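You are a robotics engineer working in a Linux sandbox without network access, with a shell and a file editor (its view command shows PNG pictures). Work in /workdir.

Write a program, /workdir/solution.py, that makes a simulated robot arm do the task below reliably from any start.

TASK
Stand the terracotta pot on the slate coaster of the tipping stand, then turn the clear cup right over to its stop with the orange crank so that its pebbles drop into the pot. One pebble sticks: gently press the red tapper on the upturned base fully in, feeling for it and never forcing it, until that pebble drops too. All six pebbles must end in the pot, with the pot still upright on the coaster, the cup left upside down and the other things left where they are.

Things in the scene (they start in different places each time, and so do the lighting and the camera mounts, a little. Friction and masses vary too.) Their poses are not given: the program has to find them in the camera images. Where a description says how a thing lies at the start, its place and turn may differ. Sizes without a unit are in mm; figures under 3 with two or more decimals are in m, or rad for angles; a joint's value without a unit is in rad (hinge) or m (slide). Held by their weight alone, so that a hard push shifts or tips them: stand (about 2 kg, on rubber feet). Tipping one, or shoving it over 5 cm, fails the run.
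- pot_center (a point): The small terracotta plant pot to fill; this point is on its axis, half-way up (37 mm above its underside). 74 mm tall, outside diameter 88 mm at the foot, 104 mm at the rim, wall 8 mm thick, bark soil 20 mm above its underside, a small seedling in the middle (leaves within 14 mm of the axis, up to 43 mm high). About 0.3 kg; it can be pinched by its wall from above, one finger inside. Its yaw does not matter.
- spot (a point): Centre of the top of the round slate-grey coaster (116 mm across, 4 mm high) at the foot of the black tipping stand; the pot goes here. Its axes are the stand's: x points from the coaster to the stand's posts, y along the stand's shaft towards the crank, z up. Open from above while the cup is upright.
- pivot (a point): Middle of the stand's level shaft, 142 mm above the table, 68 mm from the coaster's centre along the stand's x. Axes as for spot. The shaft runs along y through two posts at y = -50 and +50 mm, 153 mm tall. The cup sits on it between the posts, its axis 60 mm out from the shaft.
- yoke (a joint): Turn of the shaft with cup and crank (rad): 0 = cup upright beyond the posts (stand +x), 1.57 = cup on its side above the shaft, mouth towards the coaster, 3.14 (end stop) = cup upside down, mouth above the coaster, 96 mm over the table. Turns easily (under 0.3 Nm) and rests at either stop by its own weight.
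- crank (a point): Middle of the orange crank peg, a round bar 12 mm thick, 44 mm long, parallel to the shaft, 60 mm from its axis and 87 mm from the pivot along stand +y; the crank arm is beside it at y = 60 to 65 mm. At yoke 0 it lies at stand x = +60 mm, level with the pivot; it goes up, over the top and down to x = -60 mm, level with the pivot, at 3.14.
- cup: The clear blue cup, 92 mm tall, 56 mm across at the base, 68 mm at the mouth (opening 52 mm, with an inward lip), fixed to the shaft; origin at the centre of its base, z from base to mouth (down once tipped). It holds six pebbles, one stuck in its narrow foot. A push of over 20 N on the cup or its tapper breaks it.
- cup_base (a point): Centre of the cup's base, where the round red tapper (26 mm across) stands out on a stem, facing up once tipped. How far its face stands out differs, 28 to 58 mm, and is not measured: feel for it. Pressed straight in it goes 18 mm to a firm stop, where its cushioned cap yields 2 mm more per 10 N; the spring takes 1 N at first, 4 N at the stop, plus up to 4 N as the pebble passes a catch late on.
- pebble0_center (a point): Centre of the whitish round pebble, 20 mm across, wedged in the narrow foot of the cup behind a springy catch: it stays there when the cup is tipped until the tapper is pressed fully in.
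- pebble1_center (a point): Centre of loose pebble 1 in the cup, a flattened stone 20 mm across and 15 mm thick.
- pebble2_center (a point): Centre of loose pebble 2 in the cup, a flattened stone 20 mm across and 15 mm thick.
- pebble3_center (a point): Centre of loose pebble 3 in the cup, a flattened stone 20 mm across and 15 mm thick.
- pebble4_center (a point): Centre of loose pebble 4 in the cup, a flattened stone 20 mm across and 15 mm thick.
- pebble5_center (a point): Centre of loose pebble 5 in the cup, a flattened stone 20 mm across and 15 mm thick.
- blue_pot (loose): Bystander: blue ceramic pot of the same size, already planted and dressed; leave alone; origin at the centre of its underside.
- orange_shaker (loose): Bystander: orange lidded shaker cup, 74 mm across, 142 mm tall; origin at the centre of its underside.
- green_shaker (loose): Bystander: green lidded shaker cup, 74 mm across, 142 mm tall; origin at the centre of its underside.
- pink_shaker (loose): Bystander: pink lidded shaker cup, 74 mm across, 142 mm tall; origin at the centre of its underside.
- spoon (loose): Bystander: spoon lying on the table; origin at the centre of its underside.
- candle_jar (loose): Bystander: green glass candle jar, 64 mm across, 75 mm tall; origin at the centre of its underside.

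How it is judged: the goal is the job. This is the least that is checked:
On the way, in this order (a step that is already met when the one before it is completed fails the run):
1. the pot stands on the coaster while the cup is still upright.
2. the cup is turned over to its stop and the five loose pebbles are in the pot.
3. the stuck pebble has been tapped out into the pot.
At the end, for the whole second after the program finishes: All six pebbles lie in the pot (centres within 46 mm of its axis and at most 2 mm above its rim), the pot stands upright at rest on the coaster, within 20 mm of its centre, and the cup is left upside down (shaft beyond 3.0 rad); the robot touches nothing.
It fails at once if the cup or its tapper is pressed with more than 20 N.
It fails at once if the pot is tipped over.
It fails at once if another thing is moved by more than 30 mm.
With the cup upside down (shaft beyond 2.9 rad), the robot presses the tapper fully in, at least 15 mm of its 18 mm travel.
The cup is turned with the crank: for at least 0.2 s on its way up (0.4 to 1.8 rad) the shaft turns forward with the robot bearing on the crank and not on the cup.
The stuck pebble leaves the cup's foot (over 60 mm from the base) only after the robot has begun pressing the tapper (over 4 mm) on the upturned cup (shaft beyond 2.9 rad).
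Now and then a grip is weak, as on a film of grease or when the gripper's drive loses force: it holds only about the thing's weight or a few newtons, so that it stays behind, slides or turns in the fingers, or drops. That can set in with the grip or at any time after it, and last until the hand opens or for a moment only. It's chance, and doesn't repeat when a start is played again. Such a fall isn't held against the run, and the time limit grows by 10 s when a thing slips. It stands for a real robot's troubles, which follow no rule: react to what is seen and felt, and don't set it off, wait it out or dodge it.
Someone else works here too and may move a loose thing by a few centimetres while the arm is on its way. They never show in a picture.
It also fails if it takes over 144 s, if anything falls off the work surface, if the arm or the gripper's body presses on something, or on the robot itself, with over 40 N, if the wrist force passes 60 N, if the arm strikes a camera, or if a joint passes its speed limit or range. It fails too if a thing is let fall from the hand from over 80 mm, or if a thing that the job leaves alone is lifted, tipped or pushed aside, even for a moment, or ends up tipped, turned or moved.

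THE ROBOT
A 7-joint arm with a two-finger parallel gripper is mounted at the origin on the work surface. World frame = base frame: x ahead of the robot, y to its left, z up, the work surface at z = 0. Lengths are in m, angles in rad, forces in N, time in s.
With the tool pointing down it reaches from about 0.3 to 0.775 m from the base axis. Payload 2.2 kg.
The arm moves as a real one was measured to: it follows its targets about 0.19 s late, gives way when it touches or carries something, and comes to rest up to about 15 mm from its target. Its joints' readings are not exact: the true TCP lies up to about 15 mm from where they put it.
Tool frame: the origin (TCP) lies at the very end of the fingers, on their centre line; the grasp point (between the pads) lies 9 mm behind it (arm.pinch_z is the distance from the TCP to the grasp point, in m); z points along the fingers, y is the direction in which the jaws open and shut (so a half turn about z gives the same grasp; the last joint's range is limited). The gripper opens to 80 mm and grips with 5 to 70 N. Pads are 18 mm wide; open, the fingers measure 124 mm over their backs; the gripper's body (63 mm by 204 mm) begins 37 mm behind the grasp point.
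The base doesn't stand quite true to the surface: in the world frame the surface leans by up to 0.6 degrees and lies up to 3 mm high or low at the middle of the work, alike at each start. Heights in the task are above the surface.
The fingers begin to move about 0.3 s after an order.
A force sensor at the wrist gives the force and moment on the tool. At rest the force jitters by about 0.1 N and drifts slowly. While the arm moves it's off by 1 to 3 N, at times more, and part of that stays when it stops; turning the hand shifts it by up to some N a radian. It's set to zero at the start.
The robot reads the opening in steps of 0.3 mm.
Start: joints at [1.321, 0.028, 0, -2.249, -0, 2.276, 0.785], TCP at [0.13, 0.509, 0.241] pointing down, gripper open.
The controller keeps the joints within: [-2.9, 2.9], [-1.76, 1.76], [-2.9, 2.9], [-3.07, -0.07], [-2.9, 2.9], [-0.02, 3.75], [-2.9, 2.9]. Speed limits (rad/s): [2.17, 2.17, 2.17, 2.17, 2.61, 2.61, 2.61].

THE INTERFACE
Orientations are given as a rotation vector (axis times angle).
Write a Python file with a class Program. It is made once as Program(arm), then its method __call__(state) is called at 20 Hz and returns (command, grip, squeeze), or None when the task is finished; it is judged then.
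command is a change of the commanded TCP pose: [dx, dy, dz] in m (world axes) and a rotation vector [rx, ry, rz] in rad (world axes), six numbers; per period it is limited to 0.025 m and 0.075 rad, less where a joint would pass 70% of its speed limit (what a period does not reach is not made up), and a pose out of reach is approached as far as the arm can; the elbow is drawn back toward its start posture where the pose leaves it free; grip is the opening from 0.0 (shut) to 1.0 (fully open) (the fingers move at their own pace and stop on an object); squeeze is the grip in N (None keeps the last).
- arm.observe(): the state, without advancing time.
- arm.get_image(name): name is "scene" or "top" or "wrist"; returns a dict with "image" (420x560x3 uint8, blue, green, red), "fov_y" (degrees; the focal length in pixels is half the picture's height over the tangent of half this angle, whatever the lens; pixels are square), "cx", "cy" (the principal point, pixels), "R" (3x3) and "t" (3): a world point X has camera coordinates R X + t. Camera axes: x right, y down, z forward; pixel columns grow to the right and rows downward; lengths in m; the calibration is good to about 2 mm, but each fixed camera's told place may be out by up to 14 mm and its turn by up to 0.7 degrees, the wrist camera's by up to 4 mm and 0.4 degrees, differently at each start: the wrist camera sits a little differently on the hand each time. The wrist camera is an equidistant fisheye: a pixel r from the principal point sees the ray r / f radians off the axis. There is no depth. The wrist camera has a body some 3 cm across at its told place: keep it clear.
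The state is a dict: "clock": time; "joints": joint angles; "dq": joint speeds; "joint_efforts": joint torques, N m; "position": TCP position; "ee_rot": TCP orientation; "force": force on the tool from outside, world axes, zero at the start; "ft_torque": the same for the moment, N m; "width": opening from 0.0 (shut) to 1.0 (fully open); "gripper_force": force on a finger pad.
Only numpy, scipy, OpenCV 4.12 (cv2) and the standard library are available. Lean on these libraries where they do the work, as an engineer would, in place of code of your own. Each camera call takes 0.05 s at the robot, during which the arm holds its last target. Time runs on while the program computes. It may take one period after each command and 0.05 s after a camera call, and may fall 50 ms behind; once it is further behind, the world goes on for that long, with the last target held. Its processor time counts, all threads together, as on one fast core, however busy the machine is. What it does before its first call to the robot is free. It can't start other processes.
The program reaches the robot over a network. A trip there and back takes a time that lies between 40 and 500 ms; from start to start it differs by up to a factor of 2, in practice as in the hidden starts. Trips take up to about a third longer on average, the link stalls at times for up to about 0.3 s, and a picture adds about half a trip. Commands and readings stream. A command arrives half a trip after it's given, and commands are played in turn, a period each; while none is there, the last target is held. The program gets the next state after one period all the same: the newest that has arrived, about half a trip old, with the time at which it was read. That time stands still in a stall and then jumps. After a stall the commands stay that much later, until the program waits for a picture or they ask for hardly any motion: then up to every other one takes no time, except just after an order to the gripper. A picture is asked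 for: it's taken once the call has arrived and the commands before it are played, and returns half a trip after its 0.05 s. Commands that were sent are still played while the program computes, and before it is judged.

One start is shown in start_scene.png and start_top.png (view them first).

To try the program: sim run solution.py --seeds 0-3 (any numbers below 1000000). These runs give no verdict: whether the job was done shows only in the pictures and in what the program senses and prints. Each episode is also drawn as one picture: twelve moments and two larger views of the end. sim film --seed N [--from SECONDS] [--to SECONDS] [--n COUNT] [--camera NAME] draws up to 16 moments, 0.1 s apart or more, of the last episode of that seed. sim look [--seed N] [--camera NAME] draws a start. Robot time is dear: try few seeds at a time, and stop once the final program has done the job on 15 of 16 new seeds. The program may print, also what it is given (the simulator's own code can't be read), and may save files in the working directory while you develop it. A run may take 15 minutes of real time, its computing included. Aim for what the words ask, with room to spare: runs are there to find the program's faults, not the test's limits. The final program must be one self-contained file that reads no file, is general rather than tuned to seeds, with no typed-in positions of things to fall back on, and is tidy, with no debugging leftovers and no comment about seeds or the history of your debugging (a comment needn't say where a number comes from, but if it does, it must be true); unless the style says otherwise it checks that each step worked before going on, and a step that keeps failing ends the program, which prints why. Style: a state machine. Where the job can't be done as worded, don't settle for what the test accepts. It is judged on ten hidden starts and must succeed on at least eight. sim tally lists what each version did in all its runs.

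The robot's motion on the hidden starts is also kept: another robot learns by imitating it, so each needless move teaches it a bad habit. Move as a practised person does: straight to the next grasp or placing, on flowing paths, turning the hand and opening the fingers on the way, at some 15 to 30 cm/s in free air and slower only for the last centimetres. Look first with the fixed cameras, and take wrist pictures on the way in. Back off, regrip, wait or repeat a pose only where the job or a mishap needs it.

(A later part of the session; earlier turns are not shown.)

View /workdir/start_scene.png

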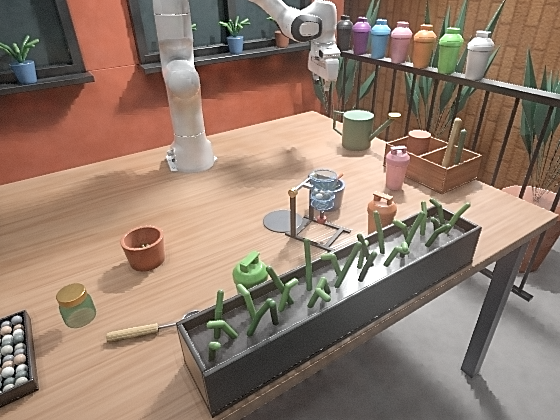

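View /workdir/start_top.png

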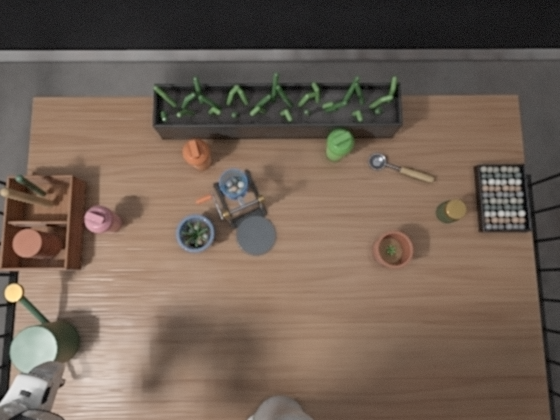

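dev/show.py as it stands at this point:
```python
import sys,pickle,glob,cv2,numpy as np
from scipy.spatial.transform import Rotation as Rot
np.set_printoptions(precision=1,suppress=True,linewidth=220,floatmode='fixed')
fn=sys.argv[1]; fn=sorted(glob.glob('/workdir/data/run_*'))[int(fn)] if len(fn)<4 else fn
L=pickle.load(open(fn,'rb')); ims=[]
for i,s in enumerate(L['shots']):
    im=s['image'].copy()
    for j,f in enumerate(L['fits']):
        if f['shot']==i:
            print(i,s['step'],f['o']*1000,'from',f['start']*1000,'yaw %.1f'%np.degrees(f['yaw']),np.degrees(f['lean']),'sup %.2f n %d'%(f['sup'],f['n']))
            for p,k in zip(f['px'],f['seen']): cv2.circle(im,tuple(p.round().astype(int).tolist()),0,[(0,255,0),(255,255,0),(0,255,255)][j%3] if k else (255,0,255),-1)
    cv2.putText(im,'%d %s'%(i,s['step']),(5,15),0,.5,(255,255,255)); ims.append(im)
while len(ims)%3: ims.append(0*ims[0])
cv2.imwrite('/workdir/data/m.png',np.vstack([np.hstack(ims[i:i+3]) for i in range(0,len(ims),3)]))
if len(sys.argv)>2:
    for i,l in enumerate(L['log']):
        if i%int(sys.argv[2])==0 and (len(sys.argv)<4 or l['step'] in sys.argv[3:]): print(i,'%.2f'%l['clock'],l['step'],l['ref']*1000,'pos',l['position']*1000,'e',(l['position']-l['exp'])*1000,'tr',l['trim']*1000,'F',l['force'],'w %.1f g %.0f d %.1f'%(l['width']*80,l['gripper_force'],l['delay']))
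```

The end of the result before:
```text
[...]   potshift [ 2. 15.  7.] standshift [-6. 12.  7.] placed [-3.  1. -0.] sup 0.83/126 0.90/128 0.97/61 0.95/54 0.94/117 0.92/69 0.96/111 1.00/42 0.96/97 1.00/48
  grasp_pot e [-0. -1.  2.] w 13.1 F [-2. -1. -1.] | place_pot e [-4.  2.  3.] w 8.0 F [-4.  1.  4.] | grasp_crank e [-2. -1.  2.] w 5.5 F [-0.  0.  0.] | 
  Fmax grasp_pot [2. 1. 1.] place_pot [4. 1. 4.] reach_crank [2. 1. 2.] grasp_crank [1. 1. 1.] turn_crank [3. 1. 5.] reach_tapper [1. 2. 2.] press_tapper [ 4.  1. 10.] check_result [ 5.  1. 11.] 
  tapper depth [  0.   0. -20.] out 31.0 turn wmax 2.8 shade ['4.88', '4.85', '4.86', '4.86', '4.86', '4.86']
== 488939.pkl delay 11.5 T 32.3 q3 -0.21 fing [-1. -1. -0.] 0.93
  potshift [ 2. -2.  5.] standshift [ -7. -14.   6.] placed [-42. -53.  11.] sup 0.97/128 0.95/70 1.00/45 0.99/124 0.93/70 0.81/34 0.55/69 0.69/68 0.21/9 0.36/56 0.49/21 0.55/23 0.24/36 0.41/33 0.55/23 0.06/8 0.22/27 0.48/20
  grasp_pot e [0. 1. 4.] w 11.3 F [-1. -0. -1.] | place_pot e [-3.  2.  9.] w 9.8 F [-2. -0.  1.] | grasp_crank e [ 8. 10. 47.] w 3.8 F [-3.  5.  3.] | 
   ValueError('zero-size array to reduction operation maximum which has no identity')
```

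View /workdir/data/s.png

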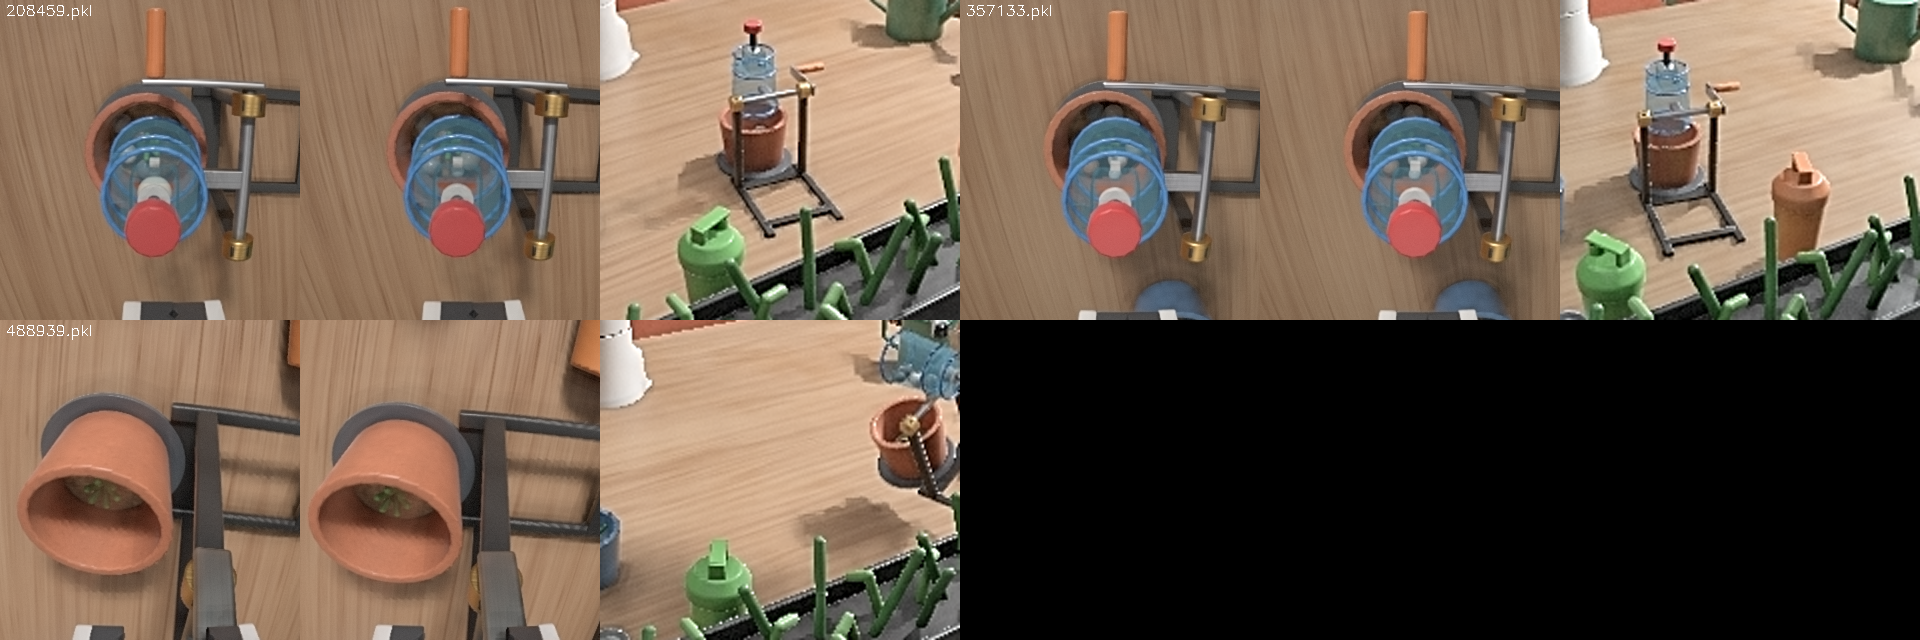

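```bash
cd /workdir; python3 dev/show.py -2 3 turn_crank reach_tapper | tail -52; python3 dev/show.py -1 3 turn_crank reach_crank | sed -n '/^2[0-9][0-9] .*turn_crank/,$p' | head -60;  sim film --seed 139 --from 22 --to 27.5 --n 16 --camera scene; cp pics/part_*_139.png data/p139.png
```

View /workdir/data/m.png

View /workdir/data/p139.png

```text
5 reach_crank [448.9 -11.8   1.1] from [447.1 -13.9   6.9] yaw -10.8 [ 0.2 -1.1] sup 0.92 n 69
5 reach_crank [451.5 -10.1   9.7] from [448.9 -11.8   1.1] yaw -10.1 [-1.1 -1.3] sup 0.96 n 111
5 reach_crank [451.5  -9.9   9.8] from [451.5 -10.1   9.7] yaw -10.1 [-1.1 -1.3] sup 1.00 n 42
6 reach_tapper [447.3 -13.4  11.2] from [448.2 -11.1  11.7] yaw -11.0 [-2.1 -0.1] sup 0.96 n 97
6 reach_tapper [454.2  -7.9 231.1] from [452.6 -10.6 224.1] yaw -0.0 [-0.0 -0.0] sup 1.00 n 48
7 check_result [447.6  -8.8  11.8] from [448.2  -7.1  11.7] yaw -10.7 [-0.1 -0.2] sup 0.93 n 94
8 check_result [447.5  -9.2  11.7] from [448.2  -7.1  11.7] yaw -10.7 [-0.3 -0.2] sup 0.93 n 94
9 check_result [447.4  -9.2  11.8] from [448.2  -7.1  11.7] yaw -10.7 [-0.3 -0.1] sup 0.92 n 93
10 check_result [447.3  -9.2  11.9] from [448.2  -7.1  11.7] yaw -10.7 [-0.3 -0.1] sup 0.92 n 93
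11 check_result [447.2  -9.2  11.7] from [448.2  -7.1  11.7] yaw -10.7 [-0.3 -0.1] sup 0.93 n 94
366 21.46 turn_crank [590.5  62.0 126.7] pos [588.4  61.5 123.4] e [-2.1 -0.5  1.6] tr [0.7 0.8 2.0] F [-0.1  0.2  0.0] w 0.5 g 0 d 9.4
369 21.61 turn_crank [590.2  62.1 133.6] pos [588.4  61.6 123.4] e [-2.1 -0.4  1.6] tr [0.7 0.8 2.0] F [-0.1  0.3 -0.0] w 0.5 g 0 d 9.4
372 21.74 turn_crank [588.1  62.4 143.8] pos [588.4  61.6 123.4] e [-2.1 -0.4  1.7] tr [0.7 0.8 2.0] F [0.1 0.4 0.0] w 0.5 g 0 d 9.4
375 21.90 turn_crank [584.3  63.1 153.5] pos [588.9  61.7 124.0] e [-1.6 -0.3 -0.2] tr [0.7 0.8 2.0] F [-0.3  0.4 -0.3] w 0.5 g 0 d 9.4
378 22.04 turn_crank [579.0  64.0 162.4] pos [589.4  61.8 126.9] e [-1.0 -0.2 -2.0] tr [0.7 0.8 2.0] F [ 1.3  0.4 -3.8] w 0.5 g 2 d 9.4
381 22.20 turn_crank [572.2  65.3 170.2] pos [589.6  61.8 131.9] e [ 0.3 -0.4 -5.1] tr [0.7 0.8 2.0] F [ 2.3 -0.5 -4.5] w 0.5 g 2 d 9.4
384 22.36 turn_crank [564.2  66.7 176.7] pos [588.8  61.9 141.4] e [ 2.1 -0.8 -4.8] tr [0.7 0.8 2.0] F [ 0.2 -0.6 -3.8] w 0.5 g 2 d 9.4
387 22.51 turn_crank [555.2  68.3 181.7] pos [586.1  62.3 151.6] e [ 3.5 -1.1 -3.8] tr [0.7 0.8 2.0] F [ 0.9  0.2 -3.4] w 0.5 g 2 d 9.4
390 22.62 turn_crank [545.4  70.0 185.0] pos [582.8  63.0 158.8] e [ 5.9 -1.4 -5.1] tr [0.7 0.8 2.0] F [ 1.6 -0.3 -3.6] w 0.5 g 2 d 9.4
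393 22.79 turn_crank [535.3  71.8 186.6] pos [576.4  64.4 167.0] e [ 6.5 -1.3 -4.2] tr [0.7 0.8 2.0] F [ 1.9 -0.4 -3.5] w 0.5 g 1 d 9.4
396 22.93 turn_crank [525.0  73.7 186.4] pos [570.3  65.7 172.7] e [ 8.5 -1.4 -4.7] tr [0.7 0.8 2.0] F [ 2.1 -1.1 -2.8] w 0.5 g 1 d 9.4
399 23.09 turn_crank [515.6  75.3 184.5] pos [561.9  67.4 178.3] e [ 9.2 -1.3 -3.6] tr [0.7 0.8 2.0] F [ 2.3 -0.1 -2.7] w 0.5 g 1 d 9.4
402 23.25 turn_crank [509.6  76.4 182.5] pos [551.6  69.5 182.7] e [ 8.7 -1.0 -2.1] tr [0.7 0.8 2.0] F [ 2.6 -0.0 -2.4] w 0.5 g 1 d 9.4
405 23.41 turn_crank [504.3  77.3 180.0] pos [540.3  71.6 185.1] e [ 7.4 -0.6 -0.9] tr [0.7 0.8 2.0] F [ 1.8 -0.3 -1.9] w 0.5 g 1 d 9.4
408 23.54 turn_crank [499.2  78.3 177.0] pos [530.8  73.4 185.5] e [ 7.8 -0.7  0.1] tr [0.7 0.8 2.0] F [ 1.6 -0.5 -1.0] w 0.5 g 1 d 9.4
411 23.70 turn_crank [494.5  79.1 173.5] pos [521.3  75.2 185.1] e [ 6.1 -0.2  1.2] tr [0.7 0.8 2.0] F [ 2.1  0.7 -0.7] w 0.5 g 1 d 9.4
414 23.82 turn_crank [490.1  79.9 169.5] pos [515.2  76.2 183.8] e [ 6.3 -0.3  2.0] tr [0.7 0.8 2.0] F [ 1.4  0.8 -0.0] w 0.5 g 0 d 9.4
417 23.98 turn_crank [486.1  80.6 165.2] pos [509.2  77.2 182.0] e [ 5.8 -0.3  2.8] tr [0.7 0.8 2.0] F [1.0 0.2 0.1] w 0.5 g 0 d 9.4
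420 24.13 turn_crank [482.6  81.2 160.4] pos [503.1  77.9 178.9] e [ 4.8 -0.5  2.9] tr [0.7 0.8 2.0] F [ 0.5  0.5 -0.1] w 0.5 g 0 d 9.4
423 24.31 turn_crank [479.5  81.8 155.3] pos [497.0  78.5 174.6] e [ 3.4 -0.8  2.1] tr [0.7 0.8 2.0] F [ 0.5  0.1 -0.2] w 0.5 g 0 d 9.4
426 24.44 turn_crank [477.0  82.2 149.9] pos [492.7  79.0 170.8] e [ 3.3 -1.0  2.4] tr [0.7 0.8 2.0] F [ 0.2  0.0 -0.1] w 0.5 g 0 d 9.4
429 24.59 turn_crank [475.0  82.6 144.3] pos [488.5  79.7 166.6] e [ 3.0 -1.0  2.6] tr [0.7 0.8 2.0] F [ 0.1 -0.0  0.4] w 0.5 g 0 d 9.4
432 24.76 turn_crank [473.6  82.8 138.5] pos [484.1  80.4 161.8] e [ 2.1 -0.9  2.6] tr [0.7 0.8 2.0] F [0.5 0.4 0.6] w 0.5 g 0 d 9.4
435 24.90 turn_crank [472.7  83.0 132.6] pos [480.9  80.8 157.6] e [ 1.7 -1.1  3.6] tr [0.7 0.8 2.0] F [-0.3  0.1  0.0] w 0.5 g 0 d 9.4
438 25.04 turn_crank [472.4  83.0 126.7] pos [478.5  81.0 152.5] e [ 1.7 -1.2  3.9] tr [0.7 0.8 2.0] F [ 0.1  0.1 -0.1] w 0.5 g 0 d 9.4
441 25.19 turn_crank [472.4  83.0 123.0] pos [476.5  81.2 146.6] e [ 1.6 -1.3  3.7] tr [0.7 0.8 2.0] F [-0.1  0.2 -0.1] w 0.5 g 0 d 9.4
444 25.35 turn_crank [472.4  83.0 121.7] pos [474.9  81.4 140.4] e [ 1.3 -1.4  3.2] tr [0.7 0.8 2.0] F [-0.3 -0.4  0.1] w 0.5 g 0 d 9.4
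447 25.50 turn_crank [472.4  83.0 121.7] pos [474.0  81.6 134.6] e [ 1.2 -1.4  3.3] tr [0.7 0.8 2.0] F [-0.2 -0.1 -0.2] w 0.5 g 0 d 9.4
450 25.66 turn_crank [472.4  83.0 121.7] pos [473.7  81.6 129.0] e [ 1.1 -1.4  2.5] tr [0.7 0.8 2.0] F [-0.1 -0.1 -0.4] w 0.5 g 0 d 9.4
453 25.80 turn_crank [472.4  83.0 121.7] pos [473.6  81.6 125.2] e [ 1.1 -1.4  1.9] tr [0.7 0.8 2.0] F [ 0.1 -0.1 -0.0] w 0.5 g 0 d 9.4
456 25.94 turn_crank [472.4  83.0 121.7] pos [473.4  81.7 123.6] e [ 1.0 -1.4  1.3] tr [0.7 0.8 2.0] F [-0.1  0.4 -0.2] w 0.5 g 0 d 9.4
459 26.11 reach_tapper [472.4  83.0 131.0] pos [473.4  81.7 123.6] e [ 1.0 -1.3  1.7] tr [0.3 1.3 2.0] F [-0.4  0.4 -0.1] w 13.6 g 0 d 9.4
462 26.21 reach_tapper [472.4  83.0 155.8] pos [473.4  81.8 123.6] e [ 1.0 -1.2  1.8] tr [0.1 1.6 1.5] F [-0.2  0.3 -0.1] w 23.1 g 0 d 9.4
465 26.21 reach_tapper [472.4  83.0 194.8] pos [473.4  81.8 123.6] e [ 1.0 -1.2  1.8] tr [0.1 1.6 1.5] F [-0.2  0.3 -0.1] w 23.1 g 0 d 9.4
468 26.55 reach_tapper [472.4  83.0 234.6] pos [473.5  82.2 123.9] e [ 1.1 -0.8 -1.8] tr [-0.1  1.6  1.3] F [-0.0  0.1 -0.2] w 25.9 g 0 d 9.4
471 26.68 reach_tapper [472.4  83.0 260.9] pos [473.8  82.5 124.7] e [  1.4  -0.5 -16.0] tr [-0.3  1.6  1.3] F [-0.1  0.5 -0.6] w 25.9 g 0 d 9.4
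474 26.85 reach_tapper [471.0  75.3 276.2] pos [472.5  82.6 135.1] e [  0.1  -0.4 -23.3] tr [-0.3  1.6  1.3] F [-0.5  0.0 -1.2] w 25.9 g 0 d 10.4
477 26.98 reach_tapper [466.3  48.9 287.0] pos [473.4  83.1 159.4] e [  1.0   0.1 -21.8] tr [-0.3  1.6  1.3] F [ 0.2 -0.4 -1.4] w 25.9 g 0 d 11.0
480 27.15 reach_tapper [460.3  15.2 291.1] pos [477.3  84.0 206.3] e [  4.9   1.0 -11.3] tr [-0.3  1.6  1.3] F [0.4 0.4 0.0] w 25.9 g 0 d 11.4
483 27.30 reach_tapper [456.9  -4.1 291.7] pos [477.6  84.1 247.0] e [5.3 1.4 0.3] tr [-0.3  1.6  1.3] F [-0.5 -0.0  1.0] w 24.4 g 0 d 11.1
486 27.45 reach_tapper [456.1  -8.5 291.7] pos [474.7  83.0 271.8] e [3.5 6.5 5.1] tr [-0.3  1.6  1.3] F [-0.1  1.0  1.1] w 11.3 g 0 d 10.7
489 27.61 reach_tapper [456.1  -8.5 291.7] pos [471.1  69.5 285.4] e [ 3.5 13.2  5.1] tr [-0.3  1.6  1.3] F [0.3 1.8 0.0] w 0.8 g 0 d 10.7
270 16.89 turn_crank [681.4 209.7 127.4] pos [681.1 210.0 126.8] e [-0.4  0.3  1.7] tr [0.3 3.1 0.8] F [ 0.8  0.1 -2.4] w 3.3 g 2 d 11.9
273 17.10 turn_crank [681.1 209.6 130.9] pos [681.1 210.1 125.6] e [-0.5  0.4  0.5] tr [0.3 3.1 0.8] F [-0.6 -0.3 -0.5] w 0.5 g 0 d 11.9
276 17.27 turn_crank [680.3 209.6 135.7] pos [681.1 210.1 125.6] e [-0.5  0.4  0.5] tr [0.3 3.1 0.8] F [-0.6 -0.1 -0.7] w 0.5 g 0 d 11.9
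279 17.39 turn_crank [677.0 209.4 144.7] pos [681.1 210.1 125.6] e [-0.5  0.4  0.5] tr [0.3 3.1 0.8] F [-0.6 -0.1 -0.9] w 0.5 g 0 d 11.9
282 17.52 turn_crank [671.8 209.2 153.8] pos [681.1 210.1 125.6] e [-0.4  0.4 -0.5] tr [0.3 3.1 0.8] F [-0.6 -0.1 -0.6] w 0.5 g 0 d 11.9
285 17.70 turn_crank [665.1 208.8 161.8] pos [681.1 210.1 125.8] e [-0.2  0.5 -2.8] tr [0.3 3.1 0.8] F [-0.6 -0.4 -3.0] w 0.5 g 1 d 11.9
288 17.87 turn_crank [657.1 208.5 168.6] pos [681.2 210.1 127.3] e [ 0.3  0.5 -5.0] tr [0.3 3.1 0.8] F [ 0.5 -0.3 -4.5] w 0.5 g 2 d 11.9
291 18.02 turn_crank [648.0 208.0 173.9] pos [681.3 210.2 133.8] e [ 2.3  0.6 -5.0] tr [0.3 3.1 0.8] F [ 2.2  0.2 -4.0] w 0.5 g 2 d 11.9
294 18.16 turn_crank [638.2 207.5 177.5] pos [680.1 210.2 143.6] e [ 4.9  0.8 -3.6] tr [0.3 3.1 0.8] F [ 3.0  0.1 -4.0] w 0.5 g 2 d 11.9
297 18.28 turn_crank [627.9 207.0 179.3] pos [677.3 210.1 152.4] e [ 7.6  1.1 -3.1] tr [0.3 3.1 0.8] F [ 3.1  0.3 -3.0] w 0.5 g 1 d 11.9
300 18.45 turn_crank [617.4 206.5 179.3] pos [670.1 209.9 162.2] e [ 7.3  1.2 -0.8] tr [0.3 3.1 0.8] F [ 2.9  0.4 -3.1] w 0.5 g 1 d 11.9
303 18.62 turn_crank [607.4 206.0 177.6] pos [659.9 209.6 169.0] e [ 5.3  1.2 -0.3] tr [0.3 3.1 0.8] F [ 4.6 -0.4 -1.5] w 0.5 g 2 d 11.9
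306 18.72 turn_crank [600.8 205.7 175.5] pos [655.0 209.3 173.3] e [ 9.5  1.4 -0.8] tr [0.3 3.1 0.8] F [ 3.6  0.5 -1.4] w 0.5 g 2 d 11.9
309 18.89 turn_crank [597.2 205.5 173.9] pos [643.9 208.9 176.5] e [ 8.2  1.5 -0.8] tr [0.3 3.1 0.8] F [ 2.6  0.4 -1.7] w 13.6 g 1 d 11.9
312 19.05 reach_crank [597.3 205.4 182.9] pos [635.1 208.7 179.2] e [9.6 1.8 0.5] tr [0.2 2.6 0.1] F [4.6 0.7 0.1] w 19.9 g 1 d 11.9
315 19.21 reach_crank [599.3 204.5 206.9] pos [625.1 208.4 181.2] e [9.9 2.0 2.9] tr [ 0.1  2.2 -0.7] F [3.6 0.2 0.3] w 9.3 g 1 d 11.9
318 19.38 reach_crank [608.2 200.1 234.3] pos [613.2 207.8 178.9] e [6.4 1.8 2.1] tr [ 0.1  1.9 -0.9] F [1.8 0.6 0.5] w 0.5 g 1 d 11.9
321 19.48 reach_crank [622.4 193.1 244.5] pos [607.9 207.7 178.5] e [7.2 2.0 3.5] tr [ 0.1  1.8 -0.7] F [1.8 0.5 1.0] w 0.5 g 1 d 11.9
324 19.66 reach_crank [630.4 189.1 244.5] pos [602.8 207.2 178.9] e [4.4 1.7 0.8] tr [ 0.1  1.7 -1.3] F [ 1.1  0.4 -2.8] w 0.5 g 1 d 11.9
327 19.80 reach_crank [630.4 189.1 244.5] pos [599.1 205.5 181.5] e [  0.6   0.5 -11.0] tr [-0.1  2.0 -1.5] F [-0.5 -0.5 -8.8] w 10.6 g 2 d 11.9
330 20.71 reach_crank [630.4 189.1 246.9] pos [621.5 183.6 212.3] e [ -9.0  -5.5 -32.3] tr [ 0.3  2.2 -0.0] F [ -2.2  -0.7 -14.5] w 25.9 g 7 d 12.1
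333 20.87 reach_crank [630.4 189.1 244.5] pos [621.5 183.6 212.3] e [ -9.0  -5.5 -32.3] tr [0.9 2.6 2.1] F [ -2.2  -0.9 -14.2] w 25.9 g 7 d 12.1
336 21.01 reach_crank [630.4 189.1 244.5] pos [621.5 183.6 212.3] e [ -9.0  -5.5 -32.3] tr [1.5 3.0 4.2] F [ -2.2  -1.0 -14.5] w 25.9 g 7 d 12.1
405 25.17 reach_crank [627.4 229.1 169.5] pos [636.1 239.4 216.7] e [ 8.7 10.4 48.6] tr [-2.4 -4.5  9.9] F [-4.1  4.2  5.8] w 6.5 g 3 d 12.1
408 25.29 reach_crank [627.6 228.9 183.2] pos [635.8 239.8 216.7] e [ 8.4 10.7 48.5] tr [-2.8 -5.0  7.7] F [-3.2  4.5  4.3] w 18.6 g 4 d 12.1
411 25.48 reach_crank [629.1 226.9 211.3] pos [635.6 239.7 216.4] e [ 8.2 10.7 48.3] tr [-3.1 -5.5  5.6] F [-3.1  4.3  4.3] w 25.9 g 4 d 12.1
414 25.62 reach_crank [634.0 221.0 233.8] pos [635.6 239.7 216.4] e [ 8.2 10.7 48.3] tr [-3.5 -5.9  3.4] F [-3.2  4.7  4.4] w 25.9 g 4 d 12.1
417 25.78 reach_crank [640.4 213.2 238.6] pos [635.7 239.7 216.7] e [ 8.3 10.7 48.2] tr [-3.9 -6.4  1.2] F [-1.9  4.1  1.8] w 25.9 g 3 d 12.1
420 25.91 reach_crank [641.2 212.2 238.4] pos [634.4 239.0 218.0] e [ 6.9 10.0 42.7] tr [-5.1 -8.3  1.2] F [ 0.7  3.6 -3.9] w 25.9 g 2 d 12.1
489 30.05 reach_crank [627.4 252.7 170.9] pos [635.5 262.3 213.6] e [ 8.1  9.6 46.7] tr [-1.2 -6.2  7.3] F [-2.9  4.8  2.9] w 9.6 g 3 d 12.1
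492 30.24 reach_crank [628.0 252.3 188.4] pos [634.6 262.1 212.5] e [ 7.2  9.4 45.6] tr [-1.5 -6.7  5.1] F [-2.9  4.8  2.8] w 24.9 g 4 d 12.1
495 30.38 reach_crank [631.6 250.0 217.4] pos [634.6 262.1 212.4] e [ 7.2  9.4 45.5] tr [-1.8 -7.1  2.9] F [-2.9  4.7  3.0] w 25.9 g 4 d 12.1
498 30.53 reach_crank [640.2 244.5 235.6] pos [634.6 262.1 212.4] e [ 7.2  9.4 45.5] tr [-2.2 -7.6  0.7] F [-3.0  4.6  2.8] w 25.9 g 4 d 12.1
501 30.68 reach_crank [649.5 238.6 238.6] pos [634.6 262.1 212.5] e [ 7.1  9.4 44.2] tr [-2.9 -8.5 -0.7] F [-2.3  4.5  1.5] w 25.9 g 4 d 12.1
504 30.83 reach_crank [650.5 237.9 238.5] pos [632.8 260.8 214.5] e [ 5.1  8.2 36.5] tr [ -4.0 -10.4  -0.7] F [ 0.4  3.2 -6.5] w 25.9 g 4 d 12.1
507 31.66 reach_crank [650.5 237.9 239.7] pos [645.9 227.3 225.8] e [ -4.6 -10.7 -12.6] tr [ -3.9 -10.5  -0.2] F [  0.6  -0.3 -20.0] w 25.9 g 10 d 11.5
510 31.84 reach_crank [650.5 237.9 252.8] pos [646.1 226.8 225.9] e [ -4.4 -11.2 -12.6] tr [-3.3 -9.0  1.4] F [  0.3  -0.3 -19.9] w 25.9 g 10 d 11.5
513 32.04 reach_crank [650.5 237.9 278.2] pos [646.1 226.7 225.9] e [ -4.4 -11.2 -12.6] tr [-2.7 -7.6  3.1] F [  0.1   0.5 -20.4] w 25.9 g 10 d 11.5
516 32.19 reach_crank [650.5 237.9 296.0] pos [646.1 226.7 225.9] e [ -4.4 -11.2 -12.6] tr [-2.2 -6.1  4.7] F [ -0.3   0.6 -20.4] w 25.9 g 11 d 11.5
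picture: /workdir/pics/part_1_139.png
```

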